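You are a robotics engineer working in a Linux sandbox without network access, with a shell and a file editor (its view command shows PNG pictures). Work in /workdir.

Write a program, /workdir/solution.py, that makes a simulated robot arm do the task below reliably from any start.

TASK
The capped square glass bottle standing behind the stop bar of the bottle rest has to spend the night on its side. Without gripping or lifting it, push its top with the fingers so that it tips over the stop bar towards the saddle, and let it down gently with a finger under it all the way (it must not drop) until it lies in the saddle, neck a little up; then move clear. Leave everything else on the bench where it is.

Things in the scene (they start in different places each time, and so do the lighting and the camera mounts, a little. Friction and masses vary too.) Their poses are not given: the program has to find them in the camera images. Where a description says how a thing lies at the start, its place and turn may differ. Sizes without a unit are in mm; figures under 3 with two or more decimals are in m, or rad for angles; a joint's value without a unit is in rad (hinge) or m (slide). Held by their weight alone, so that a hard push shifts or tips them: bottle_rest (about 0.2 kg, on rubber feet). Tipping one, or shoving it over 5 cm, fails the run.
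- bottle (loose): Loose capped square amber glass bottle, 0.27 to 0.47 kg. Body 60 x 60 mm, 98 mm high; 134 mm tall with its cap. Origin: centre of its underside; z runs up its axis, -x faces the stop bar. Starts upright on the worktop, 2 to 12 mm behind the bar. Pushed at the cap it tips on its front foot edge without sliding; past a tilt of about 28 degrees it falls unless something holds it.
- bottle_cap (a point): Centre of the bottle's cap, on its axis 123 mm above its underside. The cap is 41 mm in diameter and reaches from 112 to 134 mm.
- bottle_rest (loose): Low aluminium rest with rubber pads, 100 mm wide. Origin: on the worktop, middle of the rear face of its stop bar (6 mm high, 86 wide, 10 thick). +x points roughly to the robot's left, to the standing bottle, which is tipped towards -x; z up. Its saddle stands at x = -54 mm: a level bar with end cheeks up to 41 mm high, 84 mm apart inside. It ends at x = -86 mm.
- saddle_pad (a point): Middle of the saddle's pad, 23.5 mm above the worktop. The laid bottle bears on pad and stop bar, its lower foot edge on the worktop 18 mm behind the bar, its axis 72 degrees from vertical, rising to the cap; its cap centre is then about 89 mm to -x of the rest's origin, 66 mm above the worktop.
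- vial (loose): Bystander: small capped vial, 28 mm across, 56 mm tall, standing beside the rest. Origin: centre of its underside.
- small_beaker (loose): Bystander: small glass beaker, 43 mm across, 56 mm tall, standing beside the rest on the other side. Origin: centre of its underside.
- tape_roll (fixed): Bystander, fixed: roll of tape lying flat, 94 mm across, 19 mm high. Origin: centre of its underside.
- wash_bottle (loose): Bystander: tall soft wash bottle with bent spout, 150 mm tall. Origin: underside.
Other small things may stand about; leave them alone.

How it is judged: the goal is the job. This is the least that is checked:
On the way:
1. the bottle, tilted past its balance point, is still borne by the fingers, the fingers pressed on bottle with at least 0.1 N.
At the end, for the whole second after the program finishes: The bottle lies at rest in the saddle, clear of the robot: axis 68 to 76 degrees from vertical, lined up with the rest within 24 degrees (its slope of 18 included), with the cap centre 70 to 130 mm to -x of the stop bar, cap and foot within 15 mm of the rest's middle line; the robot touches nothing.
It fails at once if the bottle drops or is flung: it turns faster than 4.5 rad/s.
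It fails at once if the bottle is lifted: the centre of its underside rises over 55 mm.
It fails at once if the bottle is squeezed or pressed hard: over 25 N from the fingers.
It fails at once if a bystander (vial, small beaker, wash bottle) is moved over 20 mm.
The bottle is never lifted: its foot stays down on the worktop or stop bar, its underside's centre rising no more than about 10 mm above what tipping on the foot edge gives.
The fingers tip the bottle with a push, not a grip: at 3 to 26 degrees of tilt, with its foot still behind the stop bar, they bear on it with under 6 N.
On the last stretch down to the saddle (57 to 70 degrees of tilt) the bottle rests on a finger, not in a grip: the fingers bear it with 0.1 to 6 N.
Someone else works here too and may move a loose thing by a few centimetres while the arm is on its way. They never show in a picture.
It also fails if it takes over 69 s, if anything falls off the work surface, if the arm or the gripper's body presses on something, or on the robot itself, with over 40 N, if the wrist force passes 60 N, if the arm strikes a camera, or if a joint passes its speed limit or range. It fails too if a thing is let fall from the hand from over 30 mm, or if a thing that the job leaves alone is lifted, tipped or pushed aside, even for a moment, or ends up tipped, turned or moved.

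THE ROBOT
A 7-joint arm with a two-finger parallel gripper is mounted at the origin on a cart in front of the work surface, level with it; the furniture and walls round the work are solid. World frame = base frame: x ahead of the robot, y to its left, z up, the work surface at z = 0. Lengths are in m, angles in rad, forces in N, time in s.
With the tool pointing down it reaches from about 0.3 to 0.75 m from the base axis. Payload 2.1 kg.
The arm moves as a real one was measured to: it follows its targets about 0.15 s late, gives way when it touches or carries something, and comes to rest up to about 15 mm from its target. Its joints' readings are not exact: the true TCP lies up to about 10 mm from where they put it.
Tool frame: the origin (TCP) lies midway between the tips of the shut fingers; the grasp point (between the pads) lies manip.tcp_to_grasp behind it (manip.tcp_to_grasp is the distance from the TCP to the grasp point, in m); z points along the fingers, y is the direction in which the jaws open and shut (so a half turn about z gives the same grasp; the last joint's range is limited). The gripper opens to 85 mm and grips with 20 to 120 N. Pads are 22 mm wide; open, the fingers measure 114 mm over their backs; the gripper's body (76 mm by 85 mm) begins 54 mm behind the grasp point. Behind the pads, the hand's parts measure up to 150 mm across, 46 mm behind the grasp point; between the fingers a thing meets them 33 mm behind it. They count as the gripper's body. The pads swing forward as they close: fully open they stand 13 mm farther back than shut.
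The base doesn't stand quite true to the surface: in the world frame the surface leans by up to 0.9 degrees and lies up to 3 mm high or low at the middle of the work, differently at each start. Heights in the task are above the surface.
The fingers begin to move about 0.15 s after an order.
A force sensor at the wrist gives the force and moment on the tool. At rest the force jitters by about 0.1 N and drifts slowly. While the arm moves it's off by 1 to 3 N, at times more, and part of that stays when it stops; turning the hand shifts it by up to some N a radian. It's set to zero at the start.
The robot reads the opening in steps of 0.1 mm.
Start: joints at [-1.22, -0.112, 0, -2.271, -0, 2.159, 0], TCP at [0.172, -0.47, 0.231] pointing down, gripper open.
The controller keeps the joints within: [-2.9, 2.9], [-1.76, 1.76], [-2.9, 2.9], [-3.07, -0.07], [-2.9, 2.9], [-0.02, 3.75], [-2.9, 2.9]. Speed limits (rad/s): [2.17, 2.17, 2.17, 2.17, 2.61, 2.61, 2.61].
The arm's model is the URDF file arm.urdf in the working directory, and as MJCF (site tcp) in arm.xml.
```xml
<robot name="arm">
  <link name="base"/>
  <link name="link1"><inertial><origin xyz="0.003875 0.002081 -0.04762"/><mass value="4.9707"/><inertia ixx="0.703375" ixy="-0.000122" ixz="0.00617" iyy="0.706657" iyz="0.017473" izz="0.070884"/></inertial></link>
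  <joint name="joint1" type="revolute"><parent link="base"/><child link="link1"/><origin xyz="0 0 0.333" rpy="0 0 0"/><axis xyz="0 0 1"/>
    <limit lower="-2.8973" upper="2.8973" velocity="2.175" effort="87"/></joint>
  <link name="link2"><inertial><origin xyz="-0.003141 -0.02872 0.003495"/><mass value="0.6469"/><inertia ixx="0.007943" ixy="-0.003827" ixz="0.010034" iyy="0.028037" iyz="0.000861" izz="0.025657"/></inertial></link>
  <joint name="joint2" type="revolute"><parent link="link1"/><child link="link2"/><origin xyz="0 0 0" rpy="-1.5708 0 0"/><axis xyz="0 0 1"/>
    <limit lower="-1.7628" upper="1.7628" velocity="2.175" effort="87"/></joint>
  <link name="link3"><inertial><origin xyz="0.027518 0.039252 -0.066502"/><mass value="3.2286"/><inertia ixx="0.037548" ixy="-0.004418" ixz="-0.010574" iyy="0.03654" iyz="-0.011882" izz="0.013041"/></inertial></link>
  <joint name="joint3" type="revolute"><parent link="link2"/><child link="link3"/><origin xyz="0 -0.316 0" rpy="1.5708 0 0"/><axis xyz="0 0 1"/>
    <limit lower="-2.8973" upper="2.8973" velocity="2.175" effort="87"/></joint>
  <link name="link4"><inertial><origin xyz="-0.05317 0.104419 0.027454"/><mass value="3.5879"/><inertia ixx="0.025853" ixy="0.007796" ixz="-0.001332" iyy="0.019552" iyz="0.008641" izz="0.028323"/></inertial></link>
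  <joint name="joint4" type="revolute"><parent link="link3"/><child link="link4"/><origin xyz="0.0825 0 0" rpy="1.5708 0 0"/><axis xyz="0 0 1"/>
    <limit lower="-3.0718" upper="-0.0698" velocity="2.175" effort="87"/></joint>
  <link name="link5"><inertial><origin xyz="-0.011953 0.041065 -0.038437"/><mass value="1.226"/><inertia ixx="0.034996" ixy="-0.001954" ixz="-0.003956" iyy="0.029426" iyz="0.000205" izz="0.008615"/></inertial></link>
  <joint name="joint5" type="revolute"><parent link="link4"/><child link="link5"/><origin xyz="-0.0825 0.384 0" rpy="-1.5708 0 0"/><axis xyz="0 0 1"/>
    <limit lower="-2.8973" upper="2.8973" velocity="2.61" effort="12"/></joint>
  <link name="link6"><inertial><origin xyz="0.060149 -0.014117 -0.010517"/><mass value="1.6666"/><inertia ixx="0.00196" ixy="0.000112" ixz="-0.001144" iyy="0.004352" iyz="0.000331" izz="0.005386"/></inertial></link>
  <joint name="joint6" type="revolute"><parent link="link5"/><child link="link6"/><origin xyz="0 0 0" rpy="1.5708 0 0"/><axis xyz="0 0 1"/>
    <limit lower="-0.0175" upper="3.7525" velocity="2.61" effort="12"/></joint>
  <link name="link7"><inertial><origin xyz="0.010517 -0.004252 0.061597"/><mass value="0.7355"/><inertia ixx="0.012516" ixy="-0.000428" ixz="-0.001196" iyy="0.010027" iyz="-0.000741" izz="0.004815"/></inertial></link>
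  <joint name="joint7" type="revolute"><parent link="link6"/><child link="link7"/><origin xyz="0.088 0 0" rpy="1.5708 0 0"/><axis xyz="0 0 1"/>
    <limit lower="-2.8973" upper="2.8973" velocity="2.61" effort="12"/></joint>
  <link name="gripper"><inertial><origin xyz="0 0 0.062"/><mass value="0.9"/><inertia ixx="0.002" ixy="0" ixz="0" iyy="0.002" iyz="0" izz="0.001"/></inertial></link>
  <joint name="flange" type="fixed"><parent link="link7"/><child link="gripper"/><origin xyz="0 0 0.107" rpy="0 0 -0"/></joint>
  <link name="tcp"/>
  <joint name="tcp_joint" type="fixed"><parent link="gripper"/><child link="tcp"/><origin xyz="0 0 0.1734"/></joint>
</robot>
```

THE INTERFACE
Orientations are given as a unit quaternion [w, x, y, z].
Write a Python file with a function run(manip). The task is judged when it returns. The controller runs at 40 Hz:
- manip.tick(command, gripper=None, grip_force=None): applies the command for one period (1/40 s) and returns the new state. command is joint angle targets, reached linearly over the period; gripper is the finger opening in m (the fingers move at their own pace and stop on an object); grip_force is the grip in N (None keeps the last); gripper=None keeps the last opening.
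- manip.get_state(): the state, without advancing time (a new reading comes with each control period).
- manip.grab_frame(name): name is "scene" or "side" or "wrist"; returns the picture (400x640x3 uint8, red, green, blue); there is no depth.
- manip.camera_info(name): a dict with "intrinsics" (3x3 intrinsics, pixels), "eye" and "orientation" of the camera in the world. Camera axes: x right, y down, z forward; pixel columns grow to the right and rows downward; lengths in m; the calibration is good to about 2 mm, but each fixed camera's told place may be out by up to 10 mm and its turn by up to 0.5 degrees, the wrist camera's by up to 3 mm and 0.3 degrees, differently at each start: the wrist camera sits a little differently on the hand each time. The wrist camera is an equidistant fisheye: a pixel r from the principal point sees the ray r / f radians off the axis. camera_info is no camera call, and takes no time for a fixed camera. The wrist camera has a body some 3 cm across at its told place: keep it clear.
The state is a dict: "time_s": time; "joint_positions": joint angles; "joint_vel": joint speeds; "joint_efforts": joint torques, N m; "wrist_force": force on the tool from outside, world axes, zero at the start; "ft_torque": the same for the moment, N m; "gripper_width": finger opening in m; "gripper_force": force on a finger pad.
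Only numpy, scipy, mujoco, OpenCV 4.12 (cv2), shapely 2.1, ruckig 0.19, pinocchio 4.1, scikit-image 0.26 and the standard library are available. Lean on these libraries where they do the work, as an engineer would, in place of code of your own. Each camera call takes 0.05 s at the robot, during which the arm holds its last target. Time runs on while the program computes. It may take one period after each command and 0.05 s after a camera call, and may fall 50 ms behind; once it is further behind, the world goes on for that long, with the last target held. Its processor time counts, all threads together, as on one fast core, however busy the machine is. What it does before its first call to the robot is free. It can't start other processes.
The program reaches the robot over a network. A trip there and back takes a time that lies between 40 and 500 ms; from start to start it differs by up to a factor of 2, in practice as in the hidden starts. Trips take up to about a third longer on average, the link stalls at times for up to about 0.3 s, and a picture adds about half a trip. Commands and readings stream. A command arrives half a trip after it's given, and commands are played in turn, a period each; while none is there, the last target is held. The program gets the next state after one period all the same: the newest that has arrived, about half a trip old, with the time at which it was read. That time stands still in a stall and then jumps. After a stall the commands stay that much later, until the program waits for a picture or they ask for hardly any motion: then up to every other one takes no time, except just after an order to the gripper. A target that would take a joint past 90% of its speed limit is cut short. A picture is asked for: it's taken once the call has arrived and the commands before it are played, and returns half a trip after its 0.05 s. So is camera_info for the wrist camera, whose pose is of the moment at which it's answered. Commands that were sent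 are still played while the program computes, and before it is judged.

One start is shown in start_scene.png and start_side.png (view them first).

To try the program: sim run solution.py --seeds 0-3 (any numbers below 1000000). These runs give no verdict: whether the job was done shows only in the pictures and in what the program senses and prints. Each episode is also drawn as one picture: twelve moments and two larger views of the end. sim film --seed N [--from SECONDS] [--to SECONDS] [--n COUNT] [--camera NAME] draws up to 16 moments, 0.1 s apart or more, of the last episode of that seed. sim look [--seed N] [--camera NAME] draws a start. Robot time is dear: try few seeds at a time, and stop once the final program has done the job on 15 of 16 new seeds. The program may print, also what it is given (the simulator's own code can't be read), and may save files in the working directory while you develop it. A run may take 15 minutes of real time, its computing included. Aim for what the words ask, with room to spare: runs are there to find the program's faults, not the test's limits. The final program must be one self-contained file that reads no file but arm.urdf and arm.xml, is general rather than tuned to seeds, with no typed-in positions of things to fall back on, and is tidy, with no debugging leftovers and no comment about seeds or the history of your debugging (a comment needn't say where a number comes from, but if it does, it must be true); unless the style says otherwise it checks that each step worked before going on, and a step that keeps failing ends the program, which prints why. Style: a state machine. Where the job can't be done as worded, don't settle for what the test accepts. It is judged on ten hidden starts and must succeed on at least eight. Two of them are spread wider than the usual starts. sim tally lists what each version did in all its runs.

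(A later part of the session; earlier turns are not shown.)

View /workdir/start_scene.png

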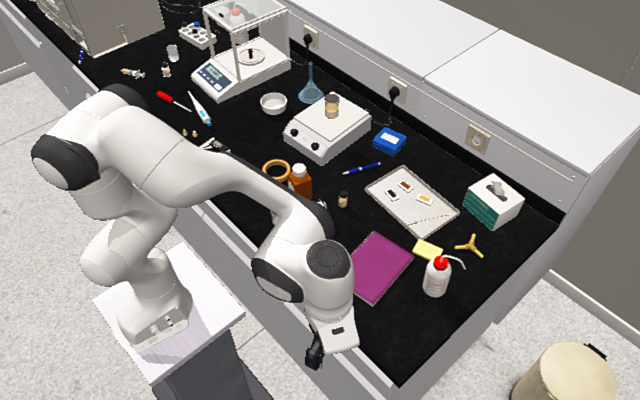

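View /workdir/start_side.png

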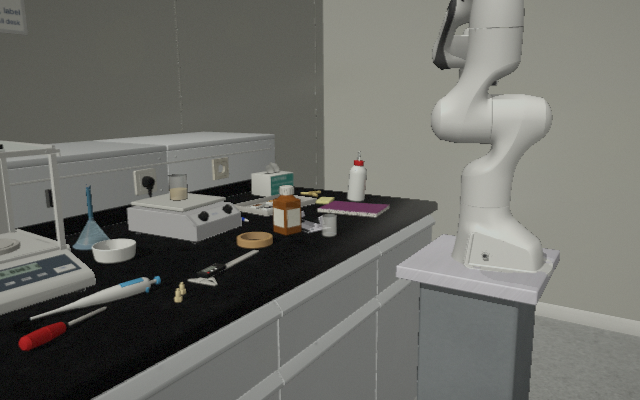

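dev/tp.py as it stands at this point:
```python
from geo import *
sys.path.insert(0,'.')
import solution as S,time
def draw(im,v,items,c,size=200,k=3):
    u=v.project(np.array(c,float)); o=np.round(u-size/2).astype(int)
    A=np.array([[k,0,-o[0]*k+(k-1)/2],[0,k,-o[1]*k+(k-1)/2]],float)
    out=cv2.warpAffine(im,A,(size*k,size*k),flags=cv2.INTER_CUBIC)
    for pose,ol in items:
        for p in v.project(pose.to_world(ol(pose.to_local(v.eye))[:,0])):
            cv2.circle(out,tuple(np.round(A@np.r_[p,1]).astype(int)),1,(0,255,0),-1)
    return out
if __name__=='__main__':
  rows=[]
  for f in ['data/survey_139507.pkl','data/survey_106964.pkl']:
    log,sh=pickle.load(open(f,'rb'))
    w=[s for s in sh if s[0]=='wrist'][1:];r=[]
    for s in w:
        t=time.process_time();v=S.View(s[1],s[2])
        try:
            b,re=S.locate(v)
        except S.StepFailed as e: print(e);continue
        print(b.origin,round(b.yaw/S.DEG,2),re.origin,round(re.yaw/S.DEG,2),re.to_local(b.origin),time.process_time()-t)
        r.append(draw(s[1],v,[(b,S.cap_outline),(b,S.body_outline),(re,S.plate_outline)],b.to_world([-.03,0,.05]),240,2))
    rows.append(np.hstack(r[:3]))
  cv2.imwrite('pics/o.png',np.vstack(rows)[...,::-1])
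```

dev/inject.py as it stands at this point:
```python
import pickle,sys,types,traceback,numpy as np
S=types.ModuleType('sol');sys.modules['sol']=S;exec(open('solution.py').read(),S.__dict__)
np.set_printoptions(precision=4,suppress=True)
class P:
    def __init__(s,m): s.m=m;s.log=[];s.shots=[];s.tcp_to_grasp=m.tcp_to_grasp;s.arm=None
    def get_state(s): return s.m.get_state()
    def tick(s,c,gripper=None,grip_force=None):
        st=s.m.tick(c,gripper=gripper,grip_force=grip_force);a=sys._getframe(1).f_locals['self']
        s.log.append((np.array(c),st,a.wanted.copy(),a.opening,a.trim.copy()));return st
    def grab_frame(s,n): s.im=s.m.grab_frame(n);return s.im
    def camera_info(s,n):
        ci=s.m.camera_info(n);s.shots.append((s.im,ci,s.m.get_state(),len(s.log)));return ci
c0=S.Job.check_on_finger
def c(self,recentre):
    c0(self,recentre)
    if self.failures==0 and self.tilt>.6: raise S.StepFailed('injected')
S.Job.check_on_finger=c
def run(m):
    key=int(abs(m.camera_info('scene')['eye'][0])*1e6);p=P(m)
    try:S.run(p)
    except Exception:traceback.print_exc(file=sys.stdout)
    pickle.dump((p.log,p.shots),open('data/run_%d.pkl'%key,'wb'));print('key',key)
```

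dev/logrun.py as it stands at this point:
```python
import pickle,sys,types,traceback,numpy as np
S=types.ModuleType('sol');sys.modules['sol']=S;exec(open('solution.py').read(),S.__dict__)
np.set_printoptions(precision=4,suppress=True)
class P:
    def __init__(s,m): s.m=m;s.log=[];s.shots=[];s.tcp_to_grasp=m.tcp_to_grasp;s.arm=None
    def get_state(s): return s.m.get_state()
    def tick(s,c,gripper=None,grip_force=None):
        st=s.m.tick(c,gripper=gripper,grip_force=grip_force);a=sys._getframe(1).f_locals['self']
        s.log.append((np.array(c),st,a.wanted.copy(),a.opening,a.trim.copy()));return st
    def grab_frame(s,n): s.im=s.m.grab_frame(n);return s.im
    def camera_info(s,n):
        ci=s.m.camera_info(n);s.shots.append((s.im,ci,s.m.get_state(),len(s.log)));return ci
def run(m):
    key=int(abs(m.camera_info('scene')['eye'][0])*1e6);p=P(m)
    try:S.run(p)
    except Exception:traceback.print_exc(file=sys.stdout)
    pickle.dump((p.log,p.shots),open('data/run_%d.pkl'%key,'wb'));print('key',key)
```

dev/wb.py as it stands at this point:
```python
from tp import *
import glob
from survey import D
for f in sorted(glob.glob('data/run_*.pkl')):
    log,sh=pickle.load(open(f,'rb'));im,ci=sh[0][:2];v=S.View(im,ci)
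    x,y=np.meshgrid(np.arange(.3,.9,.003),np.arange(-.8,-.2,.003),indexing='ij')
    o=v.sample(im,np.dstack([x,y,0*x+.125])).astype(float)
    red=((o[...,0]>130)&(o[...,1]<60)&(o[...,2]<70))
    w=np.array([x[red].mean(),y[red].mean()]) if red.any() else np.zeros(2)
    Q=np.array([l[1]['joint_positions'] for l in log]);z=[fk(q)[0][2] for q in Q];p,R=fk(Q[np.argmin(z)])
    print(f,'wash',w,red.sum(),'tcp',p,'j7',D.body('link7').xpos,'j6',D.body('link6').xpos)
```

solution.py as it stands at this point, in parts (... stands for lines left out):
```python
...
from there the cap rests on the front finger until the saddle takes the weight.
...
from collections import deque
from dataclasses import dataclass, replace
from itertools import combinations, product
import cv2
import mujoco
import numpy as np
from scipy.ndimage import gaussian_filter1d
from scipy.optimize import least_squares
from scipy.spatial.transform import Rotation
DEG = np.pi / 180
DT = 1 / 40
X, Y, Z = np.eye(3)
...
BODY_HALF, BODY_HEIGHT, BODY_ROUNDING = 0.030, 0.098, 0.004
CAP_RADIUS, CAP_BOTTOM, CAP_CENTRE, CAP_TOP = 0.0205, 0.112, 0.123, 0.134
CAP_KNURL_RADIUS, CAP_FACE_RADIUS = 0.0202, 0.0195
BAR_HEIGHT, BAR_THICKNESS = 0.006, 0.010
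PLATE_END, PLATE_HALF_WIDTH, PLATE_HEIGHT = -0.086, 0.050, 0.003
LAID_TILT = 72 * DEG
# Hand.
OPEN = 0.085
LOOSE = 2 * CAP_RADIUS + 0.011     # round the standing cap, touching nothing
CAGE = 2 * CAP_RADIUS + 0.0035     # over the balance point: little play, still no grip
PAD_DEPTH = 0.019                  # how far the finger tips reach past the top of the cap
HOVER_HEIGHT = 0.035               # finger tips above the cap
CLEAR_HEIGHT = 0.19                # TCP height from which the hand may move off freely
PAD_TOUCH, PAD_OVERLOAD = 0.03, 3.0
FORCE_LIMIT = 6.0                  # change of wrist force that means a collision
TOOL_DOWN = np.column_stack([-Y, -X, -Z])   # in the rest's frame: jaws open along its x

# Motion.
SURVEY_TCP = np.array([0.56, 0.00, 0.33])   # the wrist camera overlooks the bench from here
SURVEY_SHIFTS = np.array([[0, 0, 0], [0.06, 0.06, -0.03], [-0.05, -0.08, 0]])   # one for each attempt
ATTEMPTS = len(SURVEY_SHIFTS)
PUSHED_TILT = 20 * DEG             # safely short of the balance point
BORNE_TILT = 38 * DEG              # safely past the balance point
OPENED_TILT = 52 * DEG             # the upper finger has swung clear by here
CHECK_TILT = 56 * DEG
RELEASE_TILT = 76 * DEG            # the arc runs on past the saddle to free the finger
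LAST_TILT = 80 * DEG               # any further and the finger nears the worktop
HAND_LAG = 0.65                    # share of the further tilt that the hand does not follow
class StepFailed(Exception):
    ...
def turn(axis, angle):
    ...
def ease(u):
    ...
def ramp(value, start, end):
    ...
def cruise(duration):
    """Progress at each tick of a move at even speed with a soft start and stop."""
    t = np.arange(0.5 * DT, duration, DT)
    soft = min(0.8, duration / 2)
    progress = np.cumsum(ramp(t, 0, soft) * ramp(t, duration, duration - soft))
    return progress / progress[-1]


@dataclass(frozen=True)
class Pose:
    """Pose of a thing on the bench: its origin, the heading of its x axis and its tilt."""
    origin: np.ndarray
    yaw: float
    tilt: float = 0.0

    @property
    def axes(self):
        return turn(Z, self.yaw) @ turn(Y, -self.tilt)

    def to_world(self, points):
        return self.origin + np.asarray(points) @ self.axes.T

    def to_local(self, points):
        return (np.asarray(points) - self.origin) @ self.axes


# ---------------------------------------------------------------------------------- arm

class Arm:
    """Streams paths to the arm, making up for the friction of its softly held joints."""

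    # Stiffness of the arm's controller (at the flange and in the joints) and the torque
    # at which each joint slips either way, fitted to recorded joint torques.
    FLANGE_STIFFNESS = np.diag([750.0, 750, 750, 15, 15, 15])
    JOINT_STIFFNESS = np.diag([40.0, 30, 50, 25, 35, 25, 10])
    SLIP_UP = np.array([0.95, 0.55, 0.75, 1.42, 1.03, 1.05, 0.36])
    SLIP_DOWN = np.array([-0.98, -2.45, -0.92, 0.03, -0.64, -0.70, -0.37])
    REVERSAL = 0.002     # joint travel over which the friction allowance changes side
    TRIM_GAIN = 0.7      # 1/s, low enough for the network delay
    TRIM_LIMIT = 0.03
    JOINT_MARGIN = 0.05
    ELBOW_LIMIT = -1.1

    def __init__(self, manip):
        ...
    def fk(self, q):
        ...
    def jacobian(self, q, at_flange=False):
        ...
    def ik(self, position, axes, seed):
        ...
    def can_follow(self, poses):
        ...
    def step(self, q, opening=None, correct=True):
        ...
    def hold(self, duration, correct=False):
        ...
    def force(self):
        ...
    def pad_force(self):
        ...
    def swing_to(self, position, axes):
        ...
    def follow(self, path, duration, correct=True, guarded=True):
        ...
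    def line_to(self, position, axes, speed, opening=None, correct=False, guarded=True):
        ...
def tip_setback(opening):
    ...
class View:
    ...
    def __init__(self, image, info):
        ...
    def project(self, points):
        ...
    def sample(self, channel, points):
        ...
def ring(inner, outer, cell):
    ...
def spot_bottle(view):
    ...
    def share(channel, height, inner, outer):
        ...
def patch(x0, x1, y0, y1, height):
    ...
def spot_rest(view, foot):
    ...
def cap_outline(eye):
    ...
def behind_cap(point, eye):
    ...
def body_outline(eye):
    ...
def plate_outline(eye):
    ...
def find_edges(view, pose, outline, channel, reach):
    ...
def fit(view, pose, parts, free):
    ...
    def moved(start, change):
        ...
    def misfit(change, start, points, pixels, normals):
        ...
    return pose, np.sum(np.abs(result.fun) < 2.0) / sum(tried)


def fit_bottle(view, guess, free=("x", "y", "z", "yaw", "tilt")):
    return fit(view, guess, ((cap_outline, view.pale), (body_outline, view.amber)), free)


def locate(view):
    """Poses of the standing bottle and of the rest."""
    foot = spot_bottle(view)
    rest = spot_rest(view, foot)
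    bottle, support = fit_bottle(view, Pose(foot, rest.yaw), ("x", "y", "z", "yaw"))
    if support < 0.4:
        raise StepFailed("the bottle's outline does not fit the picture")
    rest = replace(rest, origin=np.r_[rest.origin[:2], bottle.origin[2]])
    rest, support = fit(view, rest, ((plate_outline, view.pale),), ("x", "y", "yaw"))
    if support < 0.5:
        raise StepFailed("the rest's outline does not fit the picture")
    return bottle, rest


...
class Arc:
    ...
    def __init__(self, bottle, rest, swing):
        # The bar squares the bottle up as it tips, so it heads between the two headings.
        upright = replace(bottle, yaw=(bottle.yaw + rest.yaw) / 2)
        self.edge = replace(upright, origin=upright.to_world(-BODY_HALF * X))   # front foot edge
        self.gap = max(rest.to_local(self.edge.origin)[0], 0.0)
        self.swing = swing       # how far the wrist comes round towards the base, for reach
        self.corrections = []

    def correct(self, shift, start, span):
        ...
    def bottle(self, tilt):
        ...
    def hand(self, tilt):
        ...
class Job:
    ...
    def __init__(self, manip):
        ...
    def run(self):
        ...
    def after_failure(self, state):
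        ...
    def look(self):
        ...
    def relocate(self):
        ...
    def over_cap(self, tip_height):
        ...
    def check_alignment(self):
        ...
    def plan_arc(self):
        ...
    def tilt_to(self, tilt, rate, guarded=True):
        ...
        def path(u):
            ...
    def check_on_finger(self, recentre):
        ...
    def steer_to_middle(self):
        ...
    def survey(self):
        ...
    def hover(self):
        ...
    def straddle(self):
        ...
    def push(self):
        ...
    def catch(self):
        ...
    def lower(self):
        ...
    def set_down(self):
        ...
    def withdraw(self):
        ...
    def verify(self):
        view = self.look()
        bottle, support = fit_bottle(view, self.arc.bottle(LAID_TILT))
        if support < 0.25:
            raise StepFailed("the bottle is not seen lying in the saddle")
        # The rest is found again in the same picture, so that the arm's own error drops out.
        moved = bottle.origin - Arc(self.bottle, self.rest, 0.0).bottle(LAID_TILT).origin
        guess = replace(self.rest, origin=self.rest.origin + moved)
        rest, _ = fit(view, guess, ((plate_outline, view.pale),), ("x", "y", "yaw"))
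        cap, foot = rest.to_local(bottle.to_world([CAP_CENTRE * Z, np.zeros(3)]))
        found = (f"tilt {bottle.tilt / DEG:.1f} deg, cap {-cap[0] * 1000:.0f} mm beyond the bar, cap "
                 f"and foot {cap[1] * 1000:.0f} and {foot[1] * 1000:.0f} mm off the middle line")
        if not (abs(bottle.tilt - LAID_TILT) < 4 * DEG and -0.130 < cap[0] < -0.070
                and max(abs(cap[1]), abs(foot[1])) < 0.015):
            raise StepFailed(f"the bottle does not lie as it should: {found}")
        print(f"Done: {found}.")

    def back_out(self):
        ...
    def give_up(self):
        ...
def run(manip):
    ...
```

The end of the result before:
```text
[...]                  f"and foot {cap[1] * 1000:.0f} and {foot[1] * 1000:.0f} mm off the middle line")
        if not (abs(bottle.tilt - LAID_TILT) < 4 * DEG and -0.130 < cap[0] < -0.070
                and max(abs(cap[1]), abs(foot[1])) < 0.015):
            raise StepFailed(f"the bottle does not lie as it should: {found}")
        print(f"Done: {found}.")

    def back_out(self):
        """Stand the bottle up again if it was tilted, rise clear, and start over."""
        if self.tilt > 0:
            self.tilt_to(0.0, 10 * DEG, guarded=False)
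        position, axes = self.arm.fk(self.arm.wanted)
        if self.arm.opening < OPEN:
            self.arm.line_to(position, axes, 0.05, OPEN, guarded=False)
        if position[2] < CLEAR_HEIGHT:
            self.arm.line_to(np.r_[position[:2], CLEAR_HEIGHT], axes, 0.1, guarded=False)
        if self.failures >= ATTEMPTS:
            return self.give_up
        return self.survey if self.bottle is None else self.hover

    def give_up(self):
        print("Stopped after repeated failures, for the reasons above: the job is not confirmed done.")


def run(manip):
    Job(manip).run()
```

```bash
cd /workdir; python - <<'E'
s=open('solution.py').read()
def rep(a,b):
    global s
    assert a in s,a
    s=s.replace(a,b)
rep('''        rest, _ = fit(view, guess, ((plate_outline, view.pale),), ("x", "y", "yaw"))
''','''        rest, support = fit_rest(view, guess)
        if support < 0.25:
            raise StepFailed("the rest is not seen under the bottle")
''')
rep('''fit(view, rest, ((plate_outline, view.pale),), ("x", "y", "yaw"))''','fit_rest(view, rest)')
rep('''def locate(view):''','''def fit_rest(view, guess):
    return fit(view, guess, ((plate_outline, view.pale),), ("x", "y", "yaw"))


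def locate(view):''')
rep('''        # The bar squares the bottle up as it tips, so it heads between the two headings.
''','''        # Bottle and rest stand nearly square to each other; the mean heading is the steadier.
''')
rep("    ELBOW_LIMIT = -1.1\n","    ELBOW_LIMIT = -1.1   # joint 4; beyond this the arm is close to full stretch\n")
rep("PAD_TOUCH, PAD_OVERLOAD = 0.03, 3.0\n","PAD_TOUCH, PAD_OVERLOAD = 0.03, 3.0   # pad force readings: just in contact, and too much\n")
open('solution.py','w').write(s)
t=open('dev/logrun.py').read().replace("def run(m):","""S.Job.plan_arc=lambda self:S.Arc(self.bottle,self.rest,25*S.DEG)
def run(m):""")
open('dev/inject.py','w').write(t)
E
cat > dev/stress.py <<'E'
from tp import *
import glob
rng=np.random.default_rng(0)
T={'dim':lambda a:a*.55,'bright':lambda a:a*1.5,'haze':lambda a:a*.8+35,'warm':lambda a:a*[1.15,1,.8],'cool':lambda a:a*[.85,1,1.2],'noise':lambda a:cv2.GaussianBlur(a,(0,0),1)+rng.normal(0,6,a.shape)}
for fn in sorted(glob.glob('data/run_*.pkl')):
    log,sh=pickle.load(open(fn,'rb'));out=[]
    f0=S.spot_bottle(S.View(*sh[0][:2]));b0,r0=S.locate(S.View(*sh[2][:2]))
    for n,t in T.items():
        V=lambda i:S.View(np.clip(t(sh[i][0].astype(float)),0,255).astype(np.uint8),sh[i][1])
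        try:
            f=S.spot_bottle(V(0));b,r=S.locate(V(2))
            out.append('%s %.0f/%.1f/%.1f'%(n,1e3*np.linalg.norm(f-f0),1e3*np.linalg.norm(b.origin-b0.origin),abs(b.yaw+r.yaw-b0.yaw-r0.yaw)/2/S.DEG))
        except S.StepFailed as e:out.append(n+' FAIL '+str(e)[:18])
    v=S.View(*sh[-1][:2]);g=S.Arc(b0,r0,0).bottle(S.LAID_TILT);b,s1=S.fit_bottle(v,g);r,s2=S.fit_rest(v,S.replace(r0,origin=r0.origin+b.origin-g.origin))
    print(fn[9:15],out,'end %.2f %.2f'%(s1,s2))
E
python dev/stress.py; sim run dev/inject.py --seeds 23
```

```text
106964 ['dim 2/0.5/0.1', 'bright 0/0.2/0.0', 'haze 2/1.5/0.0', 'warm 0/0.9/0.1', 'cool 2/1.4/0.1', 'noise 2/1.0/0.1'] end 0.79 0.62
118002 ['dim 0/0.6/0.1', 'bright 0/0.3/0.1', 'haze 0/1.1/0.0', 'warm 0/0.7/0.1', 'cool 0/0.8/0.0', 'noise 0/0.3/0.0'] end 0.74 0.57
127836 ['dim 0/0.5/0.1', 'bright 0/0.1/0.1', 'haze 0/1.0/0.1', 'warm 0/0.6/0.1', 'cool 0/0.5/0.1', 'noise 0/0.8/0.2'] end 0.75 0.63
139265 ['dim 2/0.7/0.1', 'bright 0/0.3/0.1', 'haze 0/1.3/0.1', 'warm 0/0.6/0.2', 'cool 0/1.1/0.2', 'noise 2/0.4/0.1'] end 0.80 0.60
139507 ['dim 0/0.7/0.0', 'bright 2/0.2/0.0', 'haze 2/0.9/0.1', 'warm 0/0.4/0.0', 'cool 2/0.6/0.0', 'noise 2/0.4/0.1'] end 0.72 0.76
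140797 ['dim 0/0.6/0.1', 'bright 0/0.2/0.0', 'haze 0/1.2/0.0', 'warm 0/0.2/0.0', 'cool 0/0.6/0.1', 'noise 0/0.2/0.1'] end 0.81 0.66
148939 ['dim 0/0.7/0.1', 'bright 2/0.3/0.0', 'haze 2/1.1/0.0', 'warm 0/0.4/0.1', 'cool 0/0.6/0.0', 'noise 0/0.5/0.0'] end 0.73 0.63
152816 ['dim 0/1.3/0.2', 'bright 2/0.7/0.1', 'haze 2/1.5/0.1', 'warm 0/0.1/0.4', 'cool 2/0.5/0.2', 'noise 0/1.0/0.0'] end 0.75 0.57
153986 ['dim 0/0.8/0.1', 'bright 0/0.3/0.0', 'haze 0/1.3/0.1', 'warm 0/0.6/0.0', 'cool 0/0.8/0.1', 'noise 0/0.2/0.1'] end 0.78 0.59
160339 ['dim 0/0.5/0.0', 'bright 0/0.3/0.0', 'haze 0/0.9/0.0', 'warm 0/0.4/0.1', 'cool 0/0.6/0.1', 'noise 0/0.7/0.1'] end 0.75 0.59
162149 ['dim 3/0.7/0.2', 'bright 0/0.3/0.1', 'haze 3/1.2/0.1', 'warm 3/0.6/0.2', 'cool 0/1.1/0.1', 'noise 3/0.5/0.2'] end 0.76 0.62
seed 23: ran (39.63 s, 1.46 s of it while the program computed)
  peaks (forces smoothed over 0.04 s; joint_speed as a share of its limit): {'wrist_N': 1.76, 'joint_speed': 0.26}
  printed:
    tilt 17 deg, cap [3.4 4.  0.2] mm off the arc, pad force 0.12 N
    tilt 35 deg, cap [ 2.3  3.2 -0.3] mm off the arc, pad force 0.16 N
    tilt 54 deg, cap [1.  0.5 0.5] mm off the arc, pad force 0.43 N
    Done: tilt 70.7 deg, cap 91 mm beyond the bar, cap and foot 3 and 2 mm off the middle line.
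    key 152422
seed 23 drawn, picture: /workdir/pics/film_16_23.png
1 run
```

```bash
cd /workdir; md5sum solution.py; sim run solution.py --seeds 1000-1003; sim run solution.py --seeds 1004-1007
```

```text
1ab401315b0e7f20ecf03218ae6ba5b9  solution.py
seed 1000: ran (40.72 s, 1.37 s of it while the program computed)
  peaks (forces smoothed over 0.04 s; joint_speed as a share of its limit): {'wrist_N': 1.5, 'joint_speed': 0.26}
  printed:
    tilt 17 deg, cap [ 4.3  3.  -0.6] mm off the arc, pad force 0.09 N
    tilt 35 deg, cap [3.4 2.6 0.9] mm off the arc, pad force 0.12 N
    tilt 54 deg, cap [ 1.  -1.3 -1.7] mm off the arc, pad force 0.26 N
    Done: tilt 70.4 deg, cap 89 mm beyond the bar, cap and foot -2 and -4 mm off the middle line.
seed 1001: ran (40.11 s, 1.35 s of it while the program computed)
  peaks (forces smoothed over 0.04 s; joint_speed as a share of its limit): {'wrist_N': 1.53, 'joint_speed': 0.26}
  printed:
    tilt 17 deg, cap [ 5.3  4.1 -2.1] mm off the arc, pad force 0.20 N
    tilt 35 deg, cap [ 3.4  1.1 -1.2] mm off the arc, pad force 0.11 N
    tilt 54 deg, cap [ 2.6  0.4 -1.8] mm off the arc, pad force 0.37 N
    Done: tilt 71.3 deg, cap 91 mm beyond the bar, cap and foot -2 and -1 mm off the middle line.
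seed 1002: ran (39.48 s, 1.38 s of it while the program computed)
  peaks (forces smoothed over 0.04 s; joint_speed as a share of its limit): {'wrist_N': 1.61, 'joint_speed': 0.26}
  printed:
    tilt 16 deg, cap [ 4.6  3.9 -1.7] mm off the arc, pad force 0.15 N
    tilt 34 deg, cap [2.5 3.9 0.1] mm off the arc, pad force 0.15 N
    tilt 53 deg, cap [ 1.  -0.1 -1.3] mm off the arc, pad force 0.36 N
    Done: tilt 70.3 deg, cap 90 mm beyond the bar, cap and foot 2 and 2 mm off the middle line.
seed 1003: ran (39.94 s, 1.35 s of it while the program computed)
  peaks (forces smoothed over 0.04 s; joint_speed as a share of its limit): {'wrist_N': 1.43, 'joint_speed': 0.26}
  printed:
    tilt 17 deg, cap [ 4.4  2.4 -2.3] mm off the arc, pad force 0.16 N
    tilt 36 deg, cap [2.4 2.9 0. ] mm off the arc, pad force 0.17 N
    tilt 54 deg, cap [1.6 1.3 0.1] mm off the arc, pad force 0.45 N
    Done: tilt 70.8 deg, cap 91 mm beyond the bar, cap and foot 1 and 0 mm off the middle line.
seed 1000 drawn, picture: /workdir/pics/film_20_1000.png
seed 1001 drawn, picture: /workdir/pics/film_20_1001.png
seed 1002 drawn, picture: /workdir/pics/film_20_1002.png
seed 1003 drawn, picture: /workdir/pics/film_20_1003.png
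4 run
seed 1004: ran (40.23 s, 1.32 s of it while the program computed)
  peaks (forces smoothed over 0.04 s; joint_speed as a share of its limit): {'wrist_N': 1.44, 'joint_speed': 0.26}
  printed:
    tilt 17 deg, cap [ 4.1  3.3 -1.6] mm off the arc, pad force 0.14 N
    tilt 35 deg, cap [ 2.1  2.6 -0.1] mm off the arc, pad force 0.14 N
    tilt 53 deg, cap [1.4 1.  0.5] mm off the arc, pad force 0.34 N
    Done: tilt 71.5 deg, cap 91 mm beyond the bar, cap and foot 2 and 2 mm off the middle line.
seed 1005: ran (40.15 s, 1.34 s of it while the program computed)
  peaks (forces smoothed over 0.04 s; joint_speed as a share of its limit): {'wrist_N': 1.47, 'joint_speed': 0.26}
  printed:
    tilt 17 deg, cap [ 4.5  2.5 -1.7] mm off the arc, pad force 0.10 N
    tilt 35 deg, cap [2.7 3.  0. ] mm off the arc, pad force 0.10 N
    tilt 54 deg, cap [1.5 0.7 0.3] mm off the arc, pad force 0.31 N
    Done: tilt 71.7 deg, cap 90 mm beyond the bar, cap and foot 1 and 3 mm off the middle line.
seed 1006: ran (40.53 s, 1.38 s of it while the program computed)
  peaks (forces smoothed over 0.04 s; joint_speed as a share of its limit): {'wrist_N': 1.44, 'joint_speed': 0.26}
  printed:
    tilt 18 deg, cap [ 2.6  3.4 -1.4] mm off the arc, pad force 0.15 N
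    tilt 37 deg, cap [ 0.   2.7 -0.7] mm off the arc, pad force 0.20 N
    tilt 55 deg, cap [-0.5  1.4 -0.9] mm off the arc, pad force 0.47 N
    Done: tilt 71.8 deg, cap 91 mm beyond the bar, cap and foot 1 and -1 mm off the middle line.
seed 1007: ran (40.89 s, 1.32 s of it while the program computed)
  peaks (forces smoothed over 0.04 s; joint_speed as a share of its limit): {'wrist_N': 1.45, 'joint_speed': 0.26}
  printed:
    tilt 17 deg, cap [ 2.6  4.2 -0.1] mm off the arc, pad force 0.12 N
    tilt 36 deg, cap [ 0.5  3.3 -0.1] mm off the arc, pad force 0.18 N
    tilt 55 deg, cap [-0.5  1.3 -1.4] mm off the arc, pad force 0.34 N
    Done: tilt 70.8 deg, cap 91 mm beyond the bar, cap and foot 4 and 4 mm off the middle line.
seed 1004 drawn, picture: /workdir/pics/film_24_1004.png
seed 1005 drawn, picture: /workdir/pics/film_24_1005.png
seed 1006 drawn, picture: /workdir/pics/film_24_1006.png
seed 1007 drawn, picture: /workdir/pics/film_24_1007.png
4 run
```

```bash
cd /workdir; sim run solution.py --seeds 1008-1011; sim run solution.py --seeds 1012-1015; sim tally
```

View /workdir/pics/film_20_1001.png

```text
seed 1008: ran (39.65 s, 1.35 s of it while the program computed)
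  peaks (forces smoothed over 0.04 s; joint_speed as a share of its limit): {'wrist_N': 1.5, 'joint_speed': 0.26}
  printed:
    tilt 17 deg, cap [ 2.6  6.1 -0.7] mm off the arc, pad force 0.15 N
    tilt 35 deg, cap [ 0.6  4.  -0.6] mm off the arc, pad force 0.17 N
    tilt 54 deg, cap [-0.4  1.7 -0.5] mm off the arc, pad force 0.47 N
    Done: tilt 71.0 deg, cap 88 mm beyond the bar, cap and foot 5 and 3 mm off the middle line.
seed 1009: ran (39.79 s, 1.31 s of it while the program computed)
  peaks (forces smoothed over 0.04 s; joint_speed as a share of its limit): {'wrist_N': 1.45, 'joint_speed': 0.26}
  printed:
    tilt 19 deg, cap [ 1.7  3.5 -0.6] mm off the arc, pad force 0.18 N
    tilt 37 deg, cap [ 0.   2.4 -0.5] mm off the arc, pad force 0.16 N
    tilt 55 deg, cap [-1.1  0.4 -0.9] mm off the arc, pad force 0.40 N
    Done: tilt 71.5 deg, cap 90 mm beyond the bar, cap and foot 1 and 0 mm off the middle line.
seed 1010: ran (40.98 s, 1.37 s of it while the program computed)
  peaks (forces smoothed over 0.04 s; joint_speed as a share of its limit): {'wrist_N': 1.47, 'joint_speed': 0.26}
  printed:
    tilt 17 deg, cap [ 4.6  3.1 -1.6] mm off the arc, pad force 0.17 N
    tilt 36 deg, cap [ 2.6  2.6 -0.3] mm off the arc, pad force 0.20 N
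    tilt 54 deg, cap [ 1.7  1.2 -0.5] mm off the arc, pad force 0.50 N
    Done: tilt 71.1 deg, cap 90 mm beyond the bar, cap and foot 1 and 1 mm off the middle line.
seed 1011: ran (39.72 s, 1.36 s of it while the program computed)
  peaks (forces smoothed over 0.04 s; joint_speed as a share of its limit): {'wrist_N': 1.44, 'joint_speed': 0.26}
  printed:
    tilt 18 deg, cap [ 3.   1.4 -1.1] mm off the arc, pad force 0.17 N
    tilt 37 deg, cap [ 1.1  3.9 -0.3] mm off the arc, pad force 0.13 N
    tilt 55 deg, cap [-0.3  0.9 -2.2] mm off the arc, pad force 0.37 N
    Done: tilt 72.0 deg, cap 90 mm beyond the bar, cap and foot -1 and -3 mm off the middle line.
seed 1008 drawn, picture: /workdir/pics/film_28_1008.png
seed 1009 drawn, picture: /workdir/pics/film_28_1009.png
seed 1010 drawn, picture: /workdir/pics/film_28_1010.png
seed 1011 drawn, picture: /workdir/pics/film_28_1011.png
4 run
seed 1012: ran (39.87 s, 1.35 s of it while the program computed)
  peaks (forces smoothed over 0.04 s; joint_speed as a share of its limit): {'wrist_N': 1.48, 'joint_speed': 0.26}
  printed:
    tilt 17 deg, cap [ 1.5  4.4 -1.3] mm off the arc, pad force 0.13 N
    tilt 36 deg, cap [-0.5  3.8 -0.6] mm off the arc, pad force 0.18 N
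    tilt 54 deg, cap [-1.2  1.7 -1.3] mm off the arc, pad force 0.33 N
    Done: tilt 70.4 deg, cap 90 mm beyond the bar, cap and foot 3 and 2 mm off the middle line.
seed 1013: ran (39.46 s, 1.34 s of it while the program computed)
  peaks (forces smoothed over 0.04 s; joint_speed as a share of its limit): {'wrist_N': 4.64, 'joint_speed': 0.29}
  printed:
    tilt 18 deg, cap [ 2.8  2.  -2.9] mm off the arc, pad force 0.13 N
    tilt 36 deg, cap [ 0.5  2.  -1.4] mm off the arc, pad force 0.16 N
    tilt 54 deg, cap [-0.6  1.2 -0.1] mm off the arc, pad force 0.40 N
    Done: tilt 71.2 deg, cap 91 mm beyond the bar, cap and foot -4 and -3 mm off the middle line.
seed 1014: ran (39.58 s, 1.33 s of it while the program computed)
  peaks (forces smoothed over 0.04 s; joint_speed as a share of its limit): {'wrist_N': 4.11, 'joint_speed': 0.28}
  printed:
    tilt 16 deg, cap [ 4.3  3.3 -1.3] mm off the arc, pad force 0.12 N
    tilt 35 deg, cap [2.6 2.8 0.7] mm off the arc, pad force 0.15 N
    tilt 54 deg, cap [ 1.8  0.2 -1.2] mm off the arc, pad force 0.26 N
    Done: tilt 70.1 deg, cap 90 mm beyond the bar, cap and foot -2 and -3 mm off the middle line.
seed 1015: ran (40.84 s, 1.35 s of it while the program computed)
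  peaks (forces smoothed over 0.04 s; joint_speed as a share of its limit): {'wrist_N': 6.89, 'joint_speed': 0.32}
  printed:
    tilt 17 deg, cap [ 5.9  2.6 -0.2] mm off the arc, pad force 0.18 N
    tilt 35 deg, cap [ 4.4  2.9 -0. ] mm off the arc, pad force 0.07 N
    tilt 54 deg, cap [ 2.8  0.5 -1.6] mm off the arc, pad force 0.26 N
    Done: tilt 71.7 deg, cap 90 mm beyond the bar, cap and foot -4 and -4 mm off the middle line.
seed 1012 drawn, picture: /workdir/pics/film_32_1012.png
seed 1013 drawn, picture: /workdir/pics/film_32_1013.png
seed 1014 drawn, picture: /workdir/pics/film_32_1014.png
seed 1015 drawn, picture: /workdir/pics/film_32_1015.png
4 run
version 1, dev/survey.py: 2 runs, on seeds 0-1; peak wrist force 1 N, highest fall 0 mm, largest shift of a thing to be left alone 1 mm
version 2, dev/logrun.py: 12 runs, on seeds 0-4,10-11,16,20-21; peak wrist force 6 N, highest fall 0 mm, largest shift of a thing to be left alone 1 mm
version 3, dev/inject.py: 1 runs, on seeds 22; peak wrist force 2 N, highest fall 0 mm, largest shift of a thing to be left alone 0 mm
version 4, dev/inject.py: 1 runs, on seeds 23; peak wrist force 2 N, highest fall 0 mm, largest shift of a thing to be left alone 1 mm
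version 5, solution.py as it stands: 16 runs, on seeds 1000-1015; peak wrist force 7 N, highest fall 0 mm, largest shift of a thing to be left alone 1 mm
```

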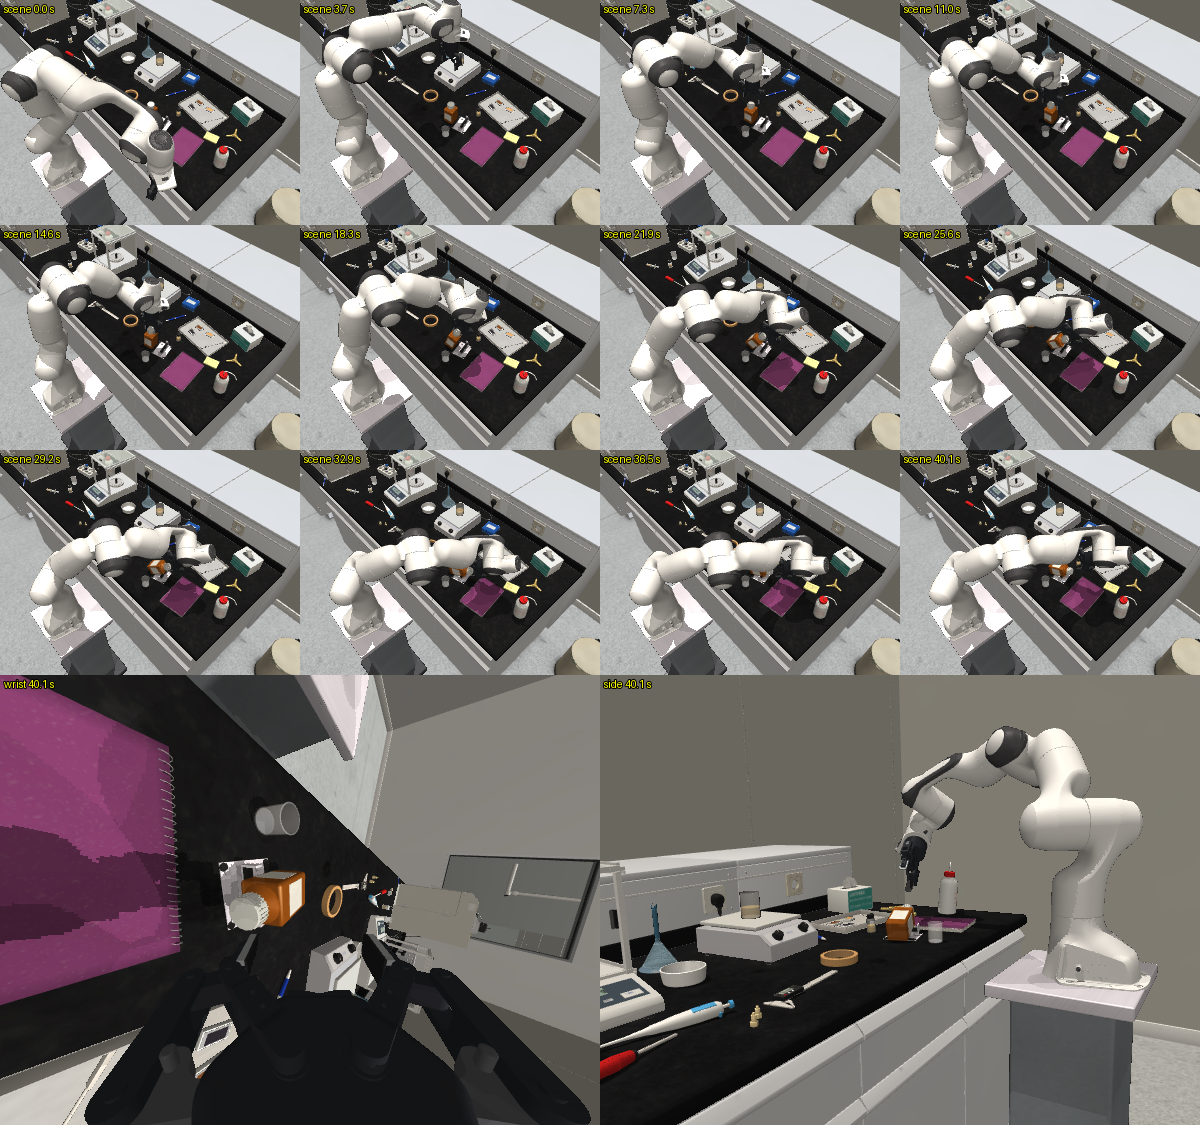

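```bash
cd /workdir; python -c "
import cv2,numpy as np,glob
f=sorted(glob.glob('pics/film_*_10??.png'),key=lambda s:s[-8:])
r=[cv2.resize(cv2.imread(x)[780:1000,140:400],None,fx=1.6,fy=1.6) for x in f]
cv2.imwrite('pics/o.png',np.vstack([np.hstack(r[i:i+4]) for i in range(0,16,4)]))"; md5sum solution.py; grep -n "seed\|open(" solution.py
```

View /workdir/pics/o.png

```text
1ab401315b0e7f20ecf03218ae6ba5b9  solution.py
147:    def ik(self, position, axes, seed):
148:        q = np.array(seed, float)
```

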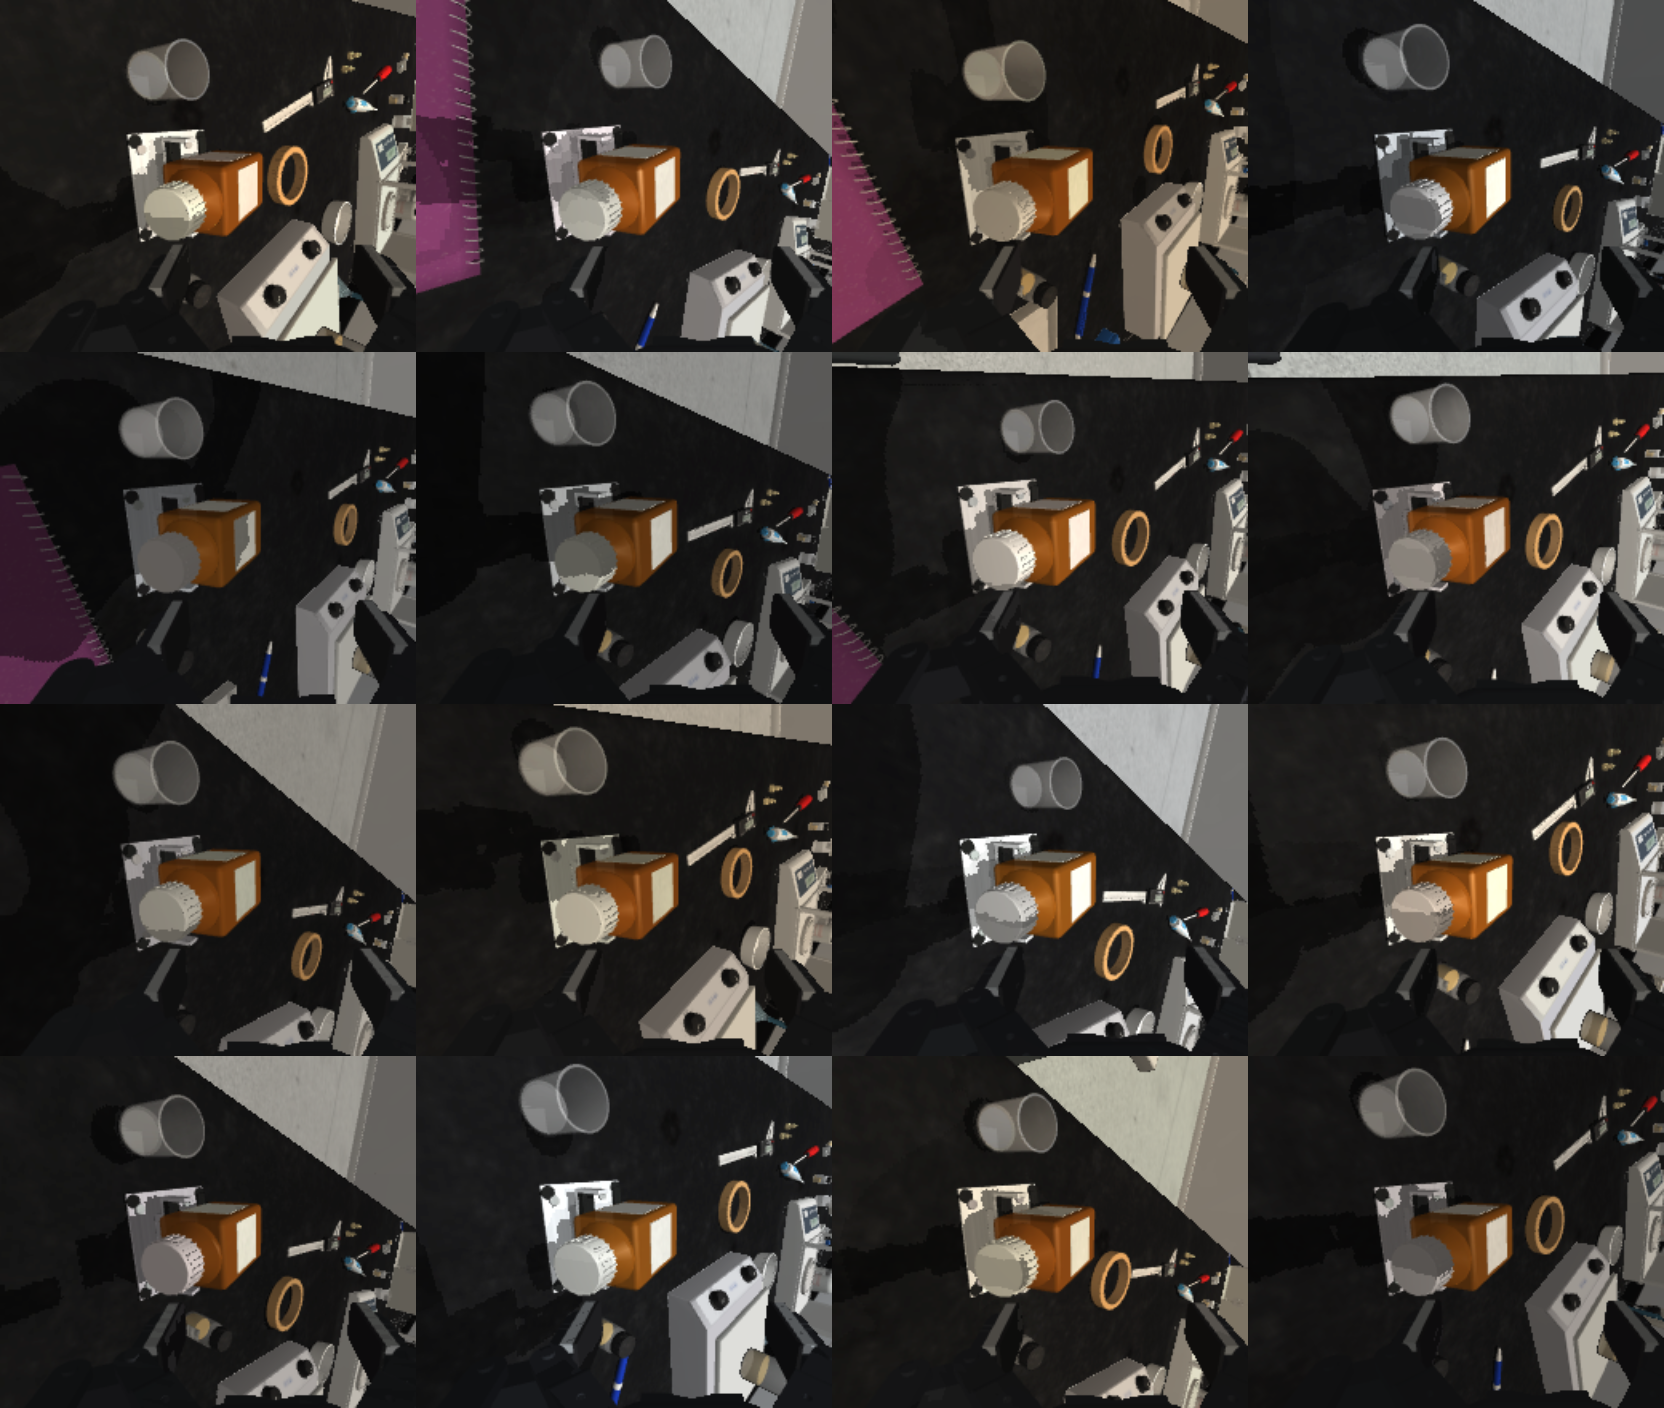

